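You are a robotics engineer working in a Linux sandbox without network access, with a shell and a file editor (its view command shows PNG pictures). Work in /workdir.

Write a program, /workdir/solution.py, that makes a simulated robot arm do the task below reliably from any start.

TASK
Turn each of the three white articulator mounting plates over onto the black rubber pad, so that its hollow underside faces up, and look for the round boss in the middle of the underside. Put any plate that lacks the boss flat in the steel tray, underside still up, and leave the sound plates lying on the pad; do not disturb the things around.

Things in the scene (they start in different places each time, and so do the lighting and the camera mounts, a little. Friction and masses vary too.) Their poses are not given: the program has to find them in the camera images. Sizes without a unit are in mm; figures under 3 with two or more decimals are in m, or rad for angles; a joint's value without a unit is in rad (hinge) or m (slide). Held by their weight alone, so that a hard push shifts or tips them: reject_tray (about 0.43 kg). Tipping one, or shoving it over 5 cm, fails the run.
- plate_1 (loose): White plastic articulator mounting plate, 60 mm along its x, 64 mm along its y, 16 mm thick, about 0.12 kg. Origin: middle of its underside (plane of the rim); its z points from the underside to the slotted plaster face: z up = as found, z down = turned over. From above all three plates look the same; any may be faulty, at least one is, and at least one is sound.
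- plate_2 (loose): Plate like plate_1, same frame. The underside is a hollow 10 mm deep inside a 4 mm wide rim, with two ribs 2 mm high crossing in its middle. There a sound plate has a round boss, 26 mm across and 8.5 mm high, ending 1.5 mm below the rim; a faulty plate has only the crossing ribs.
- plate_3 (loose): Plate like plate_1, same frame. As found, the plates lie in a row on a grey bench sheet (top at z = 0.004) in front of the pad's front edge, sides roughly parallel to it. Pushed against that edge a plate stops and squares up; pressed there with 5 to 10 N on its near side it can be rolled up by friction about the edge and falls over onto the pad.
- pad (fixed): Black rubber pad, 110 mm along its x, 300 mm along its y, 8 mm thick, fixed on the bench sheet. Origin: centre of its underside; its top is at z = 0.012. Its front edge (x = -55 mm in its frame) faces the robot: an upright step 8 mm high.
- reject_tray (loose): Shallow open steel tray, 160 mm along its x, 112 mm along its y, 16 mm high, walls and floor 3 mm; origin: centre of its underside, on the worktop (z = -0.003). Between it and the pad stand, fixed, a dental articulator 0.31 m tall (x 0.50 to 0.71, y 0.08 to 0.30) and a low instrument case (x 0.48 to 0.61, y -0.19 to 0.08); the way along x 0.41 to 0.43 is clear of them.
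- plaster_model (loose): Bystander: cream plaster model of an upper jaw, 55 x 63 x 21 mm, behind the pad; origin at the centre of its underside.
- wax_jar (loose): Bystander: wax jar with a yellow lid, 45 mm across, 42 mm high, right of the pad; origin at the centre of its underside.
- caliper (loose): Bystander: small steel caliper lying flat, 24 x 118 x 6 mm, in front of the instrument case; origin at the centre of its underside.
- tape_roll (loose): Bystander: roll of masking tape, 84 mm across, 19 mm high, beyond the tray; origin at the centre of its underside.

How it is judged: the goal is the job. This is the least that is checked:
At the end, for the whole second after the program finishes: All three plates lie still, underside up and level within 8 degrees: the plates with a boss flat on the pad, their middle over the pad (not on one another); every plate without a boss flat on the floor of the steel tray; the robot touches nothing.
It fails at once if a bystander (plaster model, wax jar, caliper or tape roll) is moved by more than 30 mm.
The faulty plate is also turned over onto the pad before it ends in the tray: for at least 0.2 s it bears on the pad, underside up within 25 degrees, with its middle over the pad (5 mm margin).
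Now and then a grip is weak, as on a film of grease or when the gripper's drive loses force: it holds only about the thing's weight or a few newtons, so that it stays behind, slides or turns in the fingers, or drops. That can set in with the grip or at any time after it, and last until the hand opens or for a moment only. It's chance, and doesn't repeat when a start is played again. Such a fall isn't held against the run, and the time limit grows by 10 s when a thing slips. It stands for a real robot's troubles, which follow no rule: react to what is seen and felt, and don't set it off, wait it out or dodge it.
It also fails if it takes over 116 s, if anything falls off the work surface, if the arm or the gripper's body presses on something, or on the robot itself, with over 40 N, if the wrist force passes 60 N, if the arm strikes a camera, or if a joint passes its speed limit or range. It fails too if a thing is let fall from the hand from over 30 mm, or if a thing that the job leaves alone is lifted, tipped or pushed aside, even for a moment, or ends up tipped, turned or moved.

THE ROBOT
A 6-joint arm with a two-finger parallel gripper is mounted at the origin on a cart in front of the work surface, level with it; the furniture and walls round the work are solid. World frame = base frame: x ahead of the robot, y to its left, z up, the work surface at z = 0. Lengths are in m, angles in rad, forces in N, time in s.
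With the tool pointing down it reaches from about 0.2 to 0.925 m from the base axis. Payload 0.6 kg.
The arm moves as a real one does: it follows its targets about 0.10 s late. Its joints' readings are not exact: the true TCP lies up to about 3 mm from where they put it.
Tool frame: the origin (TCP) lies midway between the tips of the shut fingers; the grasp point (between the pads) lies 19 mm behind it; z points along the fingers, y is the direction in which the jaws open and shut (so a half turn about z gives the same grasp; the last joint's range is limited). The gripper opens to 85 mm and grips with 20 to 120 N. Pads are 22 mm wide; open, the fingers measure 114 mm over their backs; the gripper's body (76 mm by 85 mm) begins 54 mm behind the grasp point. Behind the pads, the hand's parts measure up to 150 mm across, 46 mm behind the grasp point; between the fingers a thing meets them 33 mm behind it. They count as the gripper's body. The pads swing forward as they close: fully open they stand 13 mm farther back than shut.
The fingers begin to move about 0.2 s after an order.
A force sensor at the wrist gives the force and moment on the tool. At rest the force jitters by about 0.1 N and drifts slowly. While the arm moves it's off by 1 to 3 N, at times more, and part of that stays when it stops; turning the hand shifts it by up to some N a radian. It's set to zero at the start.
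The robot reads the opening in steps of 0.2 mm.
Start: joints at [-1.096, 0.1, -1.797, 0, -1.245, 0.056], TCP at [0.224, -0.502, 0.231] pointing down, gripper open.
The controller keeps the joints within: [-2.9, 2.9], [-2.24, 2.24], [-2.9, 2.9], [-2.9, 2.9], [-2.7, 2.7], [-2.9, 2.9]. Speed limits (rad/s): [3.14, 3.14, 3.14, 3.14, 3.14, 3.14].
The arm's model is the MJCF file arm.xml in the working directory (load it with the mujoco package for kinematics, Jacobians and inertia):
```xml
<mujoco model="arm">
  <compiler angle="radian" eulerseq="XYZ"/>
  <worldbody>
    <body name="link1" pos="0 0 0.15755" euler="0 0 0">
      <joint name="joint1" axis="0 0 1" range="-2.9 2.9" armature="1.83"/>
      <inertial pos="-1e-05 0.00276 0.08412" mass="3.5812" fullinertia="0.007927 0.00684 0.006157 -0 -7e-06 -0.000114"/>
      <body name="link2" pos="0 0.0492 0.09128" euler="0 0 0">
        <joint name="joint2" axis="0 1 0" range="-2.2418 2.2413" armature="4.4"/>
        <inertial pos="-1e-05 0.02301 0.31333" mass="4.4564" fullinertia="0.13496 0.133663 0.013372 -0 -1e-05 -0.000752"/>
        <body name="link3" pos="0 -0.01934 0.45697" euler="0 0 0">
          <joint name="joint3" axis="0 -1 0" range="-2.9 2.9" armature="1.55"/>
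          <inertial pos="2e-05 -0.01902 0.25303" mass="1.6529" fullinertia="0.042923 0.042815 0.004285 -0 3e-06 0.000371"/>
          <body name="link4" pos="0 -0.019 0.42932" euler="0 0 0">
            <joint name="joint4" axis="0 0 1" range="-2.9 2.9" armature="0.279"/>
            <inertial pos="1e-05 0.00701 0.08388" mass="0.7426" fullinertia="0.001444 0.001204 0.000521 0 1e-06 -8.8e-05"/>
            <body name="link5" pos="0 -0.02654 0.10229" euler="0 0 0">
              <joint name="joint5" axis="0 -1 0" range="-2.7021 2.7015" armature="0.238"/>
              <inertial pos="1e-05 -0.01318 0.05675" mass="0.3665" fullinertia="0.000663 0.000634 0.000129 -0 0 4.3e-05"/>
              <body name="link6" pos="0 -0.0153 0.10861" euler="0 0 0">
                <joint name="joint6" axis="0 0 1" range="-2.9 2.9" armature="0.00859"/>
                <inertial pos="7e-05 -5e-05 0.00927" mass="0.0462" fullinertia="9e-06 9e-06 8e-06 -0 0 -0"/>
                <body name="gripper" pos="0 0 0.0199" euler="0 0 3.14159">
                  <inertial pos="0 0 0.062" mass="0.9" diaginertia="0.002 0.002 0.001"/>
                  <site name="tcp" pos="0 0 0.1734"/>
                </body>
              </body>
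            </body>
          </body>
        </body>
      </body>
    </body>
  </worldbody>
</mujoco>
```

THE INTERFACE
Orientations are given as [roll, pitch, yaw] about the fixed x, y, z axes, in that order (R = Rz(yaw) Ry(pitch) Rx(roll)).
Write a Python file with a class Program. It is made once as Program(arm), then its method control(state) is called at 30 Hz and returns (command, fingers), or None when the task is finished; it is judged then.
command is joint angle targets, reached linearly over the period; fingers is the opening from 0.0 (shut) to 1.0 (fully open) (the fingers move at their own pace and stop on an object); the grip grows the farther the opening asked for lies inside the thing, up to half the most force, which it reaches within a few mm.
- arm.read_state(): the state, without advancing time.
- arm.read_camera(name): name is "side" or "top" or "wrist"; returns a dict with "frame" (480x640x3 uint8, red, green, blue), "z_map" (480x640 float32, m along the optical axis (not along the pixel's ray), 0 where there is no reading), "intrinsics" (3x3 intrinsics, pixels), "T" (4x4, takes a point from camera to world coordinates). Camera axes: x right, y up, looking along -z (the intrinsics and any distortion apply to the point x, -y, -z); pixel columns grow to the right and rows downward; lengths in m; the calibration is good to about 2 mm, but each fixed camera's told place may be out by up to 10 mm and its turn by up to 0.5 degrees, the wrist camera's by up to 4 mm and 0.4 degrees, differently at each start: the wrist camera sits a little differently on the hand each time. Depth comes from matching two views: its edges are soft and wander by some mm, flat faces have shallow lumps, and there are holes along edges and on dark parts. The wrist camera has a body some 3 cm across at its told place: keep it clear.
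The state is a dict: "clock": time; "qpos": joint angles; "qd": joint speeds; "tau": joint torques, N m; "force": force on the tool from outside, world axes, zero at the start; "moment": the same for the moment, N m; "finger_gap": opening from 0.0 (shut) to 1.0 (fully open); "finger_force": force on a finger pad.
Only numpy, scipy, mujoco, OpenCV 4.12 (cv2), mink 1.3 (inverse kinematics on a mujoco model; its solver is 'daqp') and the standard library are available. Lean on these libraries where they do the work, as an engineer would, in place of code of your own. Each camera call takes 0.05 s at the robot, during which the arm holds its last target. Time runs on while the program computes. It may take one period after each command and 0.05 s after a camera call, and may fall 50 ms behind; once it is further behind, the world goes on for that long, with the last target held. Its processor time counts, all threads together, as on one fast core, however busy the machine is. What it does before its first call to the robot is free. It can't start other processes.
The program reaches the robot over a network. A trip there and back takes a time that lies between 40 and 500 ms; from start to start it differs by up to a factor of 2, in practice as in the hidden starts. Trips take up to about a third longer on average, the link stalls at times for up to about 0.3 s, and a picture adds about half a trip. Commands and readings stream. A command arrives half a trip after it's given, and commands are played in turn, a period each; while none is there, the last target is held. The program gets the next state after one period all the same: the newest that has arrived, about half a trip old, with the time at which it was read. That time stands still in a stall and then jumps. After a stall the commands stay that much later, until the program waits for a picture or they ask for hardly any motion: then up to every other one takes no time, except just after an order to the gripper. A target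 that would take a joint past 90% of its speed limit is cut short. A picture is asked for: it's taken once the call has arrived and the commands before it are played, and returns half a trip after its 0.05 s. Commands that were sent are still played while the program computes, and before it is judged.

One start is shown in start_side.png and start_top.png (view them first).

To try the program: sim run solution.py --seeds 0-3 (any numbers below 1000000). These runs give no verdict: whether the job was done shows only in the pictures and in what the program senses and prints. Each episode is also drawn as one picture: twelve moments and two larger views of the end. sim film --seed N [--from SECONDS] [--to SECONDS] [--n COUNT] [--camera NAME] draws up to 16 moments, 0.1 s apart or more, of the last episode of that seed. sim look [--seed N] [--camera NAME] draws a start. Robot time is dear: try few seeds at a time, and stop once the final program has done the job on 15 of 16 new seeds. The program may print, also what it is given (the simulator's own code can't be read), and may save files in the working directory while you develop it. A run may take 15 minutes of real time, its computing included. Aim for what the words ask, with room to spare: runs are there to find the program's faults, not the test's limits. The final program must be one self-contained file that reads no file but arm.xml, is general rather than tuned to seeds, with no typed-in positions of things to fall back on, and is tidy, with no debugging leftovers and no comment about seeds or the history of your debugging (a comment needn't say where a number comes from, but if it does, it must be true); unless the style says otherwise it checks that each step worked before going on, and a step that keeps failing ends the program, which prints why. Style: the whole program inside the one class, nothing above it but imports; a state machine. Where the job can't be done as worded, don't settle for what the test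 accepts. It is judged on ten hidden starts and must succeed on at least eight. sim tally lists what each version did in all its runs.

View /workdir/start_side.png

View /workdir/start_top.png

```bash
cd /workdir; ls -la; cat arm.xml; sim --help; sim run --help; sim film --help; sim look --help; nproc
```

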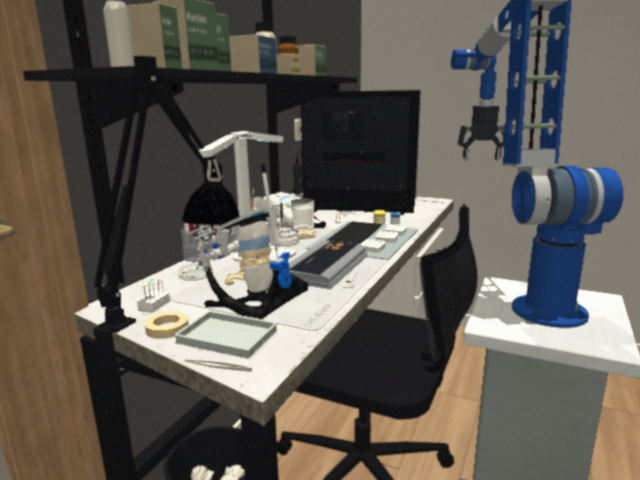

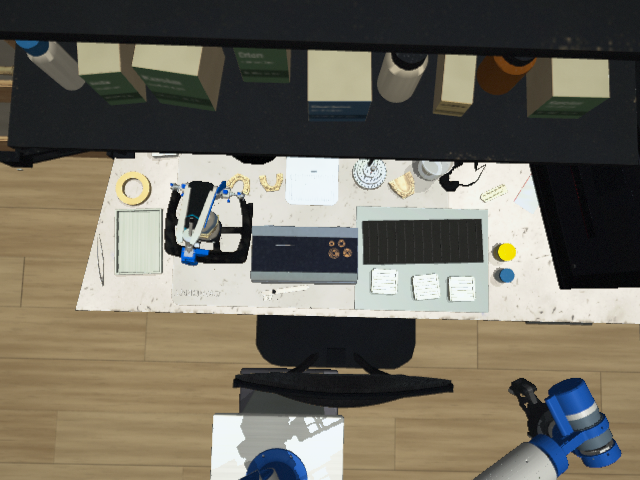

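```text
total 828
drwxr-xr-x  3 agent agent   4096 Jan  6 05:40 .
drwxr-xr-x 23 root  root    4096 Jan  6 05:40 ..
-rw-r--r--  1 agent agent   2065 Jan  1  1970 arm.xml
drwxr-xr-x  2 agent agent   4096 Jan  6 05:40 pics
-rw-r--r--  1 agent agent 428566 Jan  1  1970 start_side.png
-rw-r--r--  1 agent agent 401316 Jan  1  1970 start_top.png
<mujoco model="arm">
  <compiler angle="radian" eulerseq="XYZ"/>
  <worldbody>
    <body name="link1" pos="0 0 0.15755" euler="0 0 0">
      <joint name="joint1" axis="0 0 1" range="-2.9 2.9" armature="1.83"/>
      <inertial pos="-1e-05 0.00276 0.08412" mass="3.5812" fullinertia="0.007927 0.00684 0.006157 -0 -7e-06 -0.000114"/>
      <body name="link2" pos="0 0.0492 0.09128" euler="0 0 0">
        <joint name="joint2" axis="0 1 0" range="-2.2418 2.2413" armature="4.4"/>
        <inertial pos="-1e-05 0.02301 0.31333" mass="4.4564" fullinertia="0.13496 0.133663 0.013372 -0 -1e-05 -0.000752"/>
        <body name="link3" pos="0 -0.01934 0.45697" euler="0 0 0">
          <joint name="joint3" axis="0 -1 0" range="-2.9 2.9" armature="1.55"/>
          <inertial pos="2e-05 -0.01902 0.25303" mass="1.6529" fullinertia="0.042923 0.042815 0.004285 -0 3e-06 0.000371"/>
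          <body name="link4" pos="0 -0.019 0.42932" euler="0 0 0">
            <joint name="joint4" axis="0 0 1" range="-2.9 2.9" armature="0.279"/>
            <inertial pos="1e-05 0.00701 0.08388" mass="0.7426" fullinertia="0.001444 0.001204 0.000521 0 1e-06 -8.8e-05"/>
            <body name="link5" pos="0 -0.02654 0.10229" euler="0 0 0">
              <joint name="joint5" axis="0 -1 0" range="-2.7021 2.7015" armature="0.238"/>
              <inertial pos="1e-05 -0.01318 0.05675" mass="0.3665" fullinertia="0.000663 0.000634 0.000129 -0 0 4.3e-05"/>
              <body name="link6" pos="0 -0.0153 0.10861" euler="0 0 0">
                <joint name="joint6" axis="0 0 1" range="-2.9 2.9" armature="0.00859"/>
                <inertial pos="7e-05 -5e-05 0.00927" mass="0.0462" fullinertia="9e-06 9e-06 8e-06 -0 0 -0"/>
                <body name="gripper" pos="0 0 0.0199" euler="0 0 3.14159">
                  <inertial pos="0 0 0.062" mass="0.9" diaginertia="0.002 0.002 0.001"/>
                  <site name="tcp" pos="0 0 0.1734"/>
                </body>
              </body>
            </body>
          </body>
        </body>
      </body>
    </body>
  </worldbody>
</mujoco>usage: sim [-h] {run,look,film,tally} ...

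positional arguments:
  {run,look,film,tally}

options:
  -h, --help            show this help message and exit
usage: sim run [-h] [--seeds SEEDS] [--film] program

positional arguments:
  program

options:
  -h, --help     show this help message and exit
  --seeds SEEDS
  --film
usage: sim film [-h] [--seed SEED] [--from START] [--to STOP] [--n N]
                [--camera CAMERA]

options:
  -h, --help       show this help message and exit
  --seed SEED
  --from START
  --to STOP
  --n N
  --camera CAMERA
usage: sim look [-h] [--seed SEED] [--camera CAMERA]

options:
  -h, --help       show this help message and exit
  --seed SEED
  --camera CAMERA
4
```

```bash
cd /workdir; mkdir -p dev; cat > dev/grab.py <<'E'
import numpy as np, pickle, time
class Program:
    def __init__(s, arm):
        s.arm=arm; s.n=0
    def control(s, st):
        s.n+=1
        if s.n==1:
            print(st)
            d={n:s.arm.read_camera(n) for n in ('side','top','wrist')}
            d['st']=st
            pickle.dump(d,open('/workdir/dev/g0.pkl','wb'))
        print(st['clock'])
        if s.n>6: return None
        return st['qpos'],1.0
E
sim run dev/grab.py --seeds 0; ls . dev pics; python -c "import matplotlib; print(matplotlib.__version__)"
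```

```text
seed 0: ran (2.88 s)
  peaks (forces smoothed over 0.04 s; joint_speed as a share of its limit): {'wrist_N': 0.03, 'joint_speed': 0.0}
  printed:
    {'clock': 0.0, 'qpos': array([-1.09561038e+00,  9.98074395e-02, -1.79841009e+00,  6.60933848e-05,
           -1.24474510e+00,  5.63729239e-02]), 'qd': array([ 0.00095364, -0.00089636, -0.00196441, -0.00091592, -0.00228884,
            0.00015487]), 'tau': array([ 2.80480128e-02, -1.90711033e+01,  1.39932086e+01, -4.84123717e-01,
           -7.31180906e-04,  1.44546068e-02]), 'force': array([0., 0., 0.]), 'moment': array([-4.90963334e-05, -6.90801096e-04,  4.17872767e-04]), 'finger_force': 0.0, 'finger_gap': 0.9990632318501169}
    0.0
    1.125
    1.1583
    1.2417
    1.2667
    1.3
    1.3333
seed 0 drawn, picture: /workdir/pics/film_1_0.png
1 run
.:
arm.xml
dev
pics
start_side.png
start_top.png

dev:
g0.pkl
grab.py

pics:
film_1_0.png
Traceback (most recent call last):
  File "<string>", line 1, in <module>
    import matplotlib; print(matplotlib.__version__)
    ^^^^^^^^^^^^^^^^^
ModuleNotFoundError: No module named 'matplotlib'
```

```bash
cd /workdir; cat > dev/v.py <<'E'
import pickle,numpy as np,cv2,sys
np.set_printoptions(precision=4,suppress=True,linewidth=150)
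def cloud(c):
    K=c['intrinsics'];z=c['z_map'];v,u=np.mgrid[:480,:640]
    p=np.stack([(u-K[0,2])/K[0,0]*z,-(v-K[1,2])/K[1,1]*z,-z],-1)
    return p@c['T'][:3,:3].T+c['T'][:3,3]
def hm(c,lo=-.01,hi=.04):
    P=cloud(c);h=cv2.applyColorMap(np.clip((P[...,2]-lo)/(hi-lo)*255,0,255).astype('u1'),cv2.COLORMAP_TURBO);h[c['z_map']==0]=0
    return h
if __name__=='__main__':
    d=pickle.load(open('dev/g0.pkl','rb'))
    for n in ('side','top','wrist'):
        c=d[n];print(n,c.keys(),c['intrinsics'],c['T'],sep='\n')
    c=d['top']
    cv2.imwrite('dev/a.png',cv2.resize(np.vstack([c['frame'][140:340,:,::-1],hm(c)[140:340],hm(c,0,.6)[140:420]]),None,fx=2,fy=2))
    cv2.imwrite('dev/b.png',np.hstack([d['wrist']['frame'][...,::-1],hm(d['side'],0,.8)]))
    import mujoco
    m=mujoco.MjModel.from_xml_path('arm.xml');D=mujoco.MjData(m);D.qpos[:]=d['st']['qpos'];mujoco.mj_forward(m,D)
    T=np.eye(4);T[:3,:3]=D.site_xmat[0].reshape(3,3);T[:3,3]=D.site_xpos[0];print(T,np.linalg.inv(T)@d['wrist']['T'],sep='\n')
E
python dev/v.py
```

View /workdir/dev/a.png

View /workdir/dev/b.png

View /workdir/pics/film_1_0.png

```text
side
dict_keys(['frame', 'z_map', 'intrinsics', 'T'])
[[480.3394   0.     323.0352]
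 [  0.     480.3394 244.1551]
 [  0.       0.       1.    ]]
[[-0.9083  0.1151 -0.4022  0.0377]
 [-0.4181 -0.279   0.8645  1.0526]
 [-0.0127  0.9534  0.3016  0.432 ]
 [ 0.      0.      0.      1.    ]]
top
dict_keys(['frame', 'z_map', 'intrinsics', 'T'])
[[536.0728   0.     321.635 ]
 [  0.     536.0728 242.2978]
 [  0.       0.       1.    ]]
[[-0.0002  0.9955 -0.0942  0.4712]
 [-1.     -0.      0.0014 -0.0721]
 [ 0.0014  0.0942  0.9955  1.3472]
 [ 0.      0.      0.      1.    ]]
wrist
dict_keys(['frame', 'z_map', 'intrinsics', 'T'])
[[515.0301   0.     318.4647]
 [  0.     515.0301 241.6146]
 [  0.       0.       1.    ]]
[[-0.9138  0.3864  0.1249  0.2596]
 [-0.4061 -0.8697 -0.2804 -0.5735]
 [ 0.0003 -0.307   0.9517  0.3736]
 [ 0.      0.      0.      1.    ]]
[[ 0.4067 -0.9136 -0.0006  0.2234]
 [-0.9136 -0.4067  0.0012 -0.5019]
 [-0.0014  0.     -1.      0.2306]
 [ 0.      0.      0.      1.    ]]
[[-0.0006  0.9521  0.3057  0.08  ]
 [ 1.      0.0006 -0.0001 -0.004 ]
 [-0.0003  0.3057 -0.9521 -0.143 ]
 [ 0.      0.      0.      1.    ]]
```

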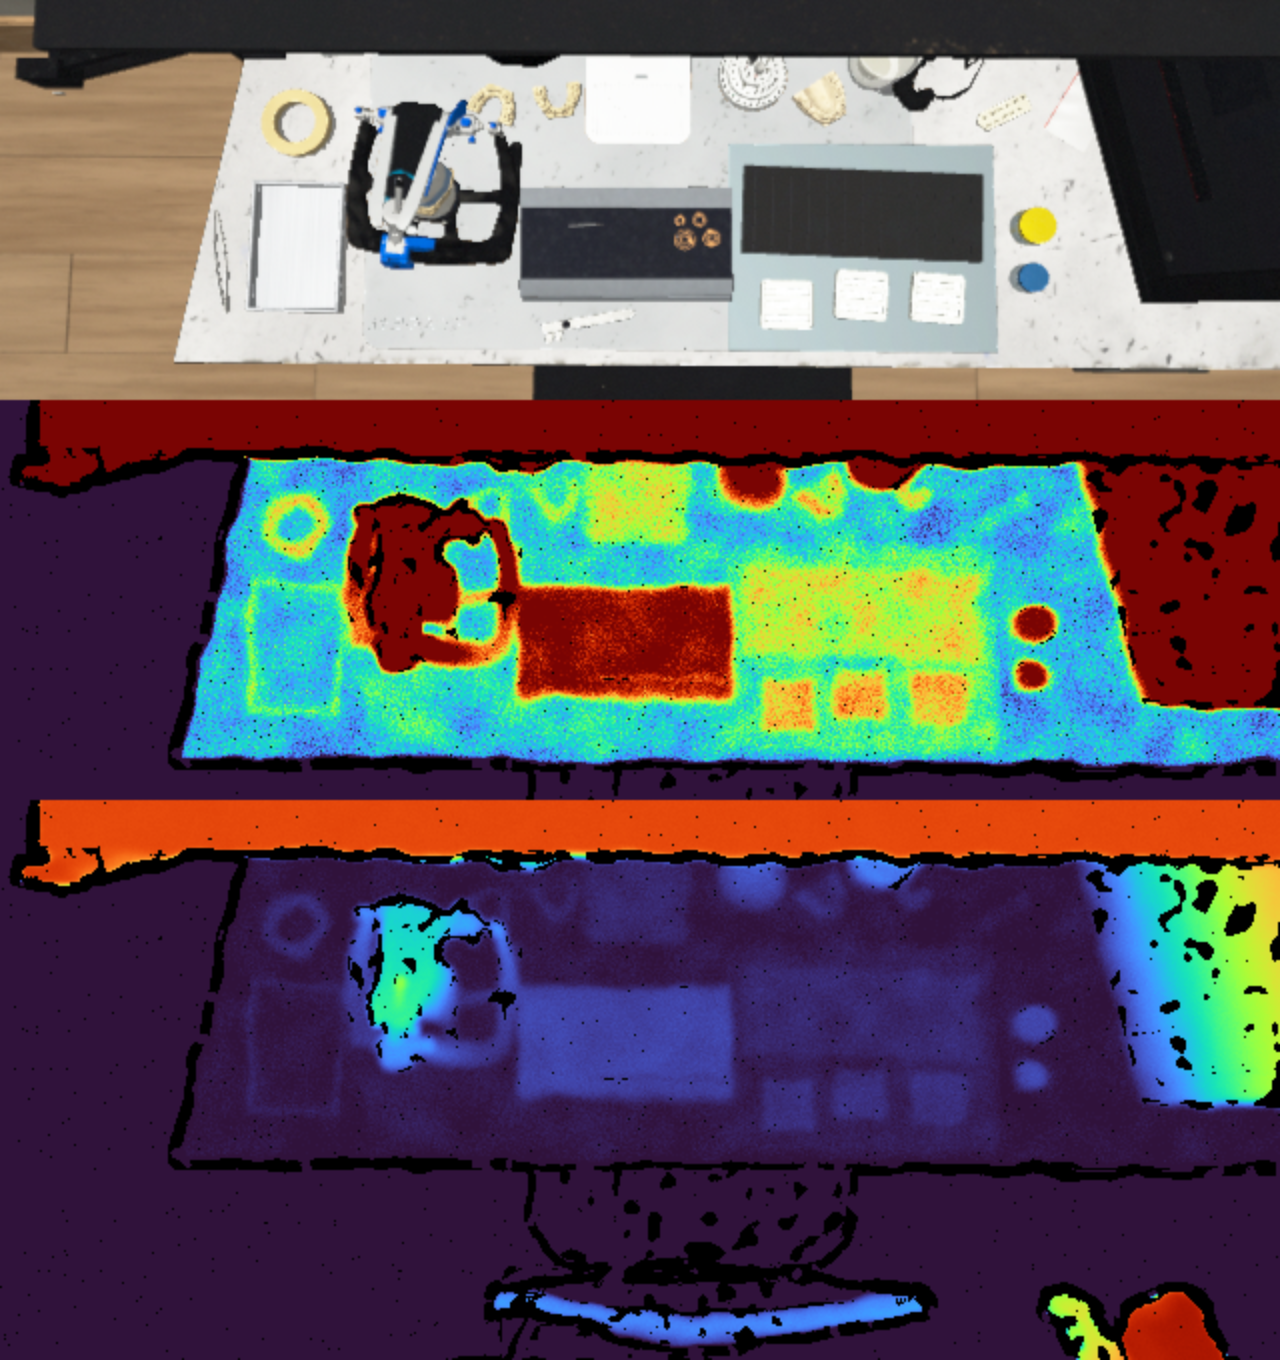

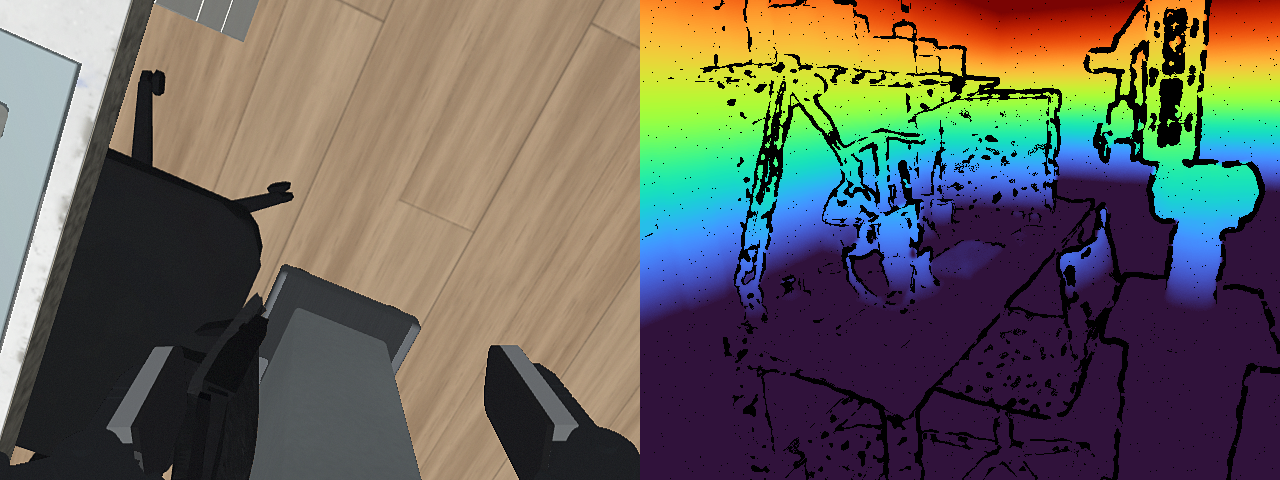

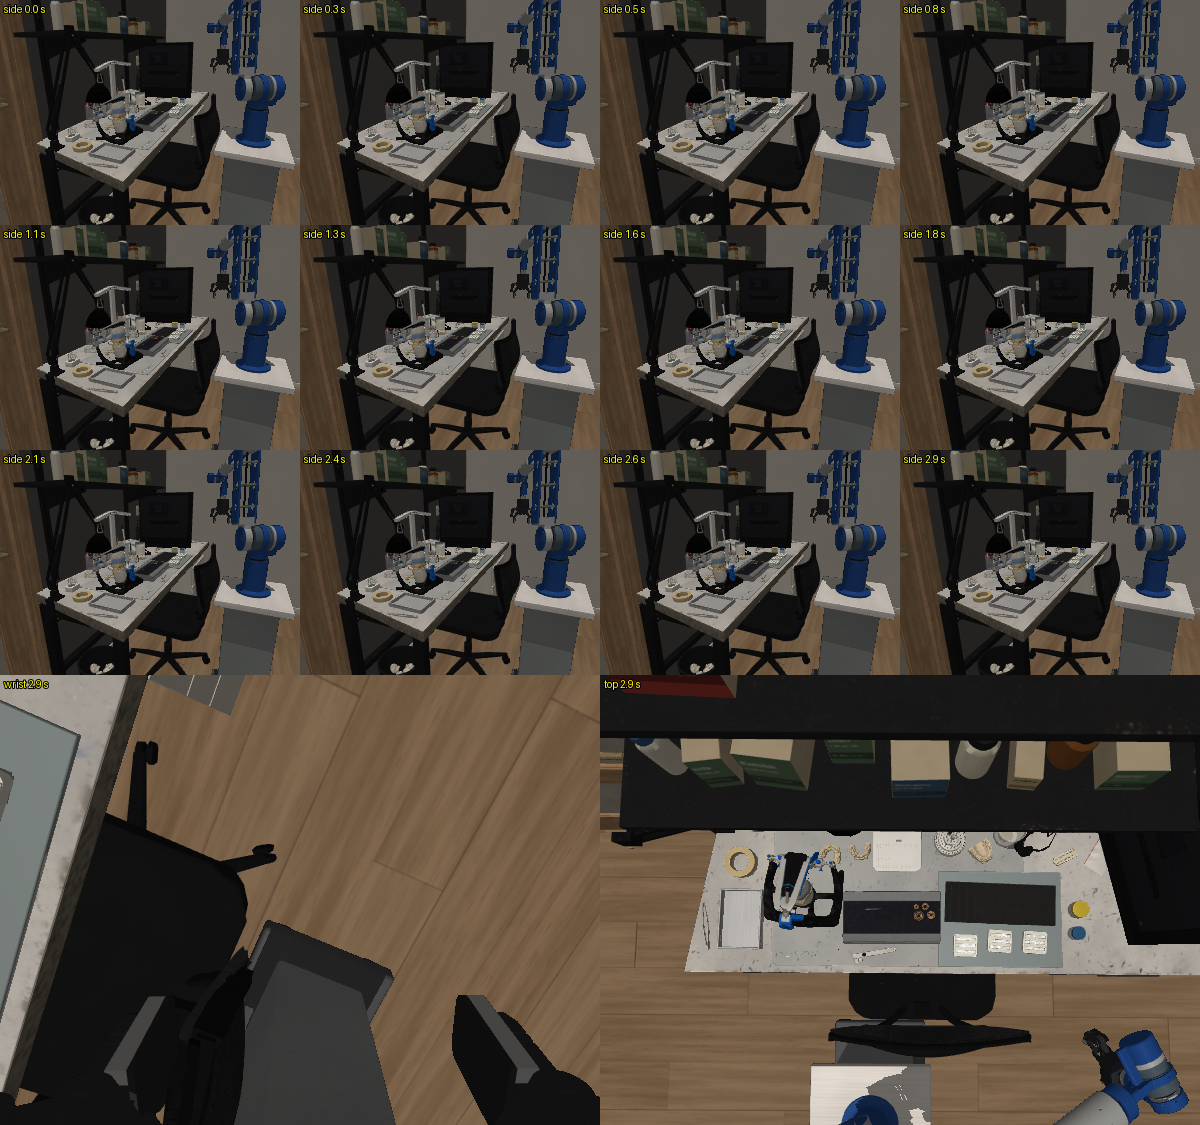

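```bash
cd /workdir; for i in 1 2 3 4 5 6 7 8 9 10 11 12; do sim look --seed $i --camera top; done; ls pics; python - <<'E'
import sys;sys.path.insert(0,'dev')
from v import *
d=pickle.load(open('dev/g0.pkl','rb'))
P=np.vstack([cloud(d[n])[d[n]['z_map']>0] for n in ('top','side')])
P=P[P[:,2]<.62]
xs=np.arange(.9,.1,-.04);ys=np.arange(.6,-.8,-.04)
print('    ',' '.join('%3d'%round(y*100) for y in ys))
for x in xs:
    r=[]
    for y in ys:
        z=P[(abs(P[:,0]-x)<.02)&(abs(P[:,1]-y)<.02),2]
        r.append('%3d'%round(100*np.percentile(z,98)) if len(z)>5 and z.max()>-.03 else '  .')
    print('%.2f'%x,' '.join(r))
E
```

```text
picture: /workdir/pics/look_1.png
picture: /workdir/pics/look_2.png
picture: /workdir/pics/look_3.png
picture: /workdir/pics/look_4.png
picture: /workdir/pics/look_5.png
picture: /workdir/pics/look_6.png
picture: /workdir/pics/look_7.png
picture: /workdir/pics/look_8.png
picture: /workdir/pics/look_9.png
picture: /workdir/pics/look_10.png
picture: /workdir/pics/look_11.png
picture: /workdir/pics/look_12.png
film_1_0.png
look_1.png
look_10.png
look_11.png
look_12.png
look_2.png
look_3.png
look_4.png
look_5.png
look_6.png
look_7.png
look_8.png
look_9.png
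      60  56  52  48  44  40  36  32  28  24  20  16  12   8   4   0  -4  -8 -12 -16 -20 -24 -28 -32 -36 -40 -44 -48 -52 -56 -60 -64 -68 -72 -76
0.90  23  28  24   .  47  48  49  49  46  58  35  -2  -1  12   9  46  46  46  32  60  61  60  50   9  13  51  45  45  19  16  38  37   .   .   .
0.86   .   .   .   .   6  47  46  46  46   0  -2  -1  17  28  25  46  46  58  58  59  51  13  15 -12  58  59  46  45  28  39  39  46   .   .   .
0.82   .   .   .   .  48  52  54  59  59  60  -1  15  31  55  54  61  58  57  46  59  61  54  57  57  58  56  57  45  57  52  50  41   .   .   .
0.78   .   .   .   .  47  50  58  61  61  62  62  62  30  61  60  60  58  60  61  61  62  60  56  58  60  60  60  60  58  52  50  40  43   .   .
0.74   .   .   .   .  48  50  50  50  58  62  62  62  62  61  50  50  55  59  59  59  50  50  56  55  50  59  60  59  56  50  50  40  42   .   .
0.70   .   .   .  34  47  50  50  50  50  50  50  50  50  50  50  50  50  50  50  50  50  50  50  50  50  50  50  50  50  50  50  40  42   .   .
0.66   .   .   .  -1  49  51  49  50  48  47  47  47  50  50  50  50  47  50  50  50  50  48  50  50  50  50  50  50  50  50  50  39  42   .   .
0.62   .   .   .  -1   1   1   1   2   4  11  21  23   9   6   4   4   4   4   4   4   2   2   2   2   2   3   2   2   1   1   1  39  42  43   .
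0.58   .   .   .   0   1   2   1   1   4  17  23  27   4   5   5   5   4   5   5   5   3   2   2   2   3   2   2   2   4   5   3  31  40  42   .
0.54   .   .   .   1   1   1   1   1   3  11  21  20   4   4   5   5   5   5   5   5   3   2   2   2   2   2   3   2   3   4   1   1  39  43   .
0.50   .   .   .   1   1   2   1   1   1   8   8   2   1   4   5   4   4   4   4   4   3   3   3   3   3   3   3   3   4   5   1   1  39  42  41
0.46   .   .  -2   1   1   1   1   1   1   1   1   1   1   1   1   1   1   2   1   2   2   3   3   3   3   2   3   3   1   0   1   1  25  22  13
0.42   .   .  -1   1   1   1   1   0   0   1   1   1   1   1   1   1   1   1   1   1   1   1   1   1   1   1   2   2   1   1   1   1   1   1   1
0.38   .   .  -2  -2  -2  -2  -2  -2  -2  -2  -2  -2  -2  -2  -2  -2  -2  -2  -2  -3  -2  -2  -2  -2  -2  -2  -2  -2  -2  -2  -2   0   7  32  52
0.34   .   .   .   .   .   .   .   .   .   .   .   .   .   .   .   .   .   .   .   .   .   .   .   .   .   .  57  56  51 -66   .   . -70   .   .
0.30   .   .   .   .   .   .   .   .   .   .   .   .   .   .   .   .   .   .   .   .   .   .   .   .   .   6  57  57  52  32  31  28  31  18  26
0.26   .   .   .   .   .   .   .   .   .   .   .   .  10  12  11  11 -17   .   .   .   .   .   8  12  60  60  58  57  56  30  28  26 -73 -73   .
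0.22   .   .   .   .   .   .   .   .   .   .   .   .   .  10   9  10  10  10  10  10  11  11  11  60  61  61  59  57  57  50  14 -50   .   . -27
0.18   .   .   .   .   .   .   .   .   .   .   .   .   .   .   .   0   4   4   6   5  62  62  61  60  56 -13 -55  36  35  28  18 -16 -44 -64 -73
0.14   .   .   .   .   .   .   .   .   .   .   .   1   1   1  57  59  59  53  54  59  62  51  36  23  35 -21   . -70   6  28  12   .  22  20  16
```

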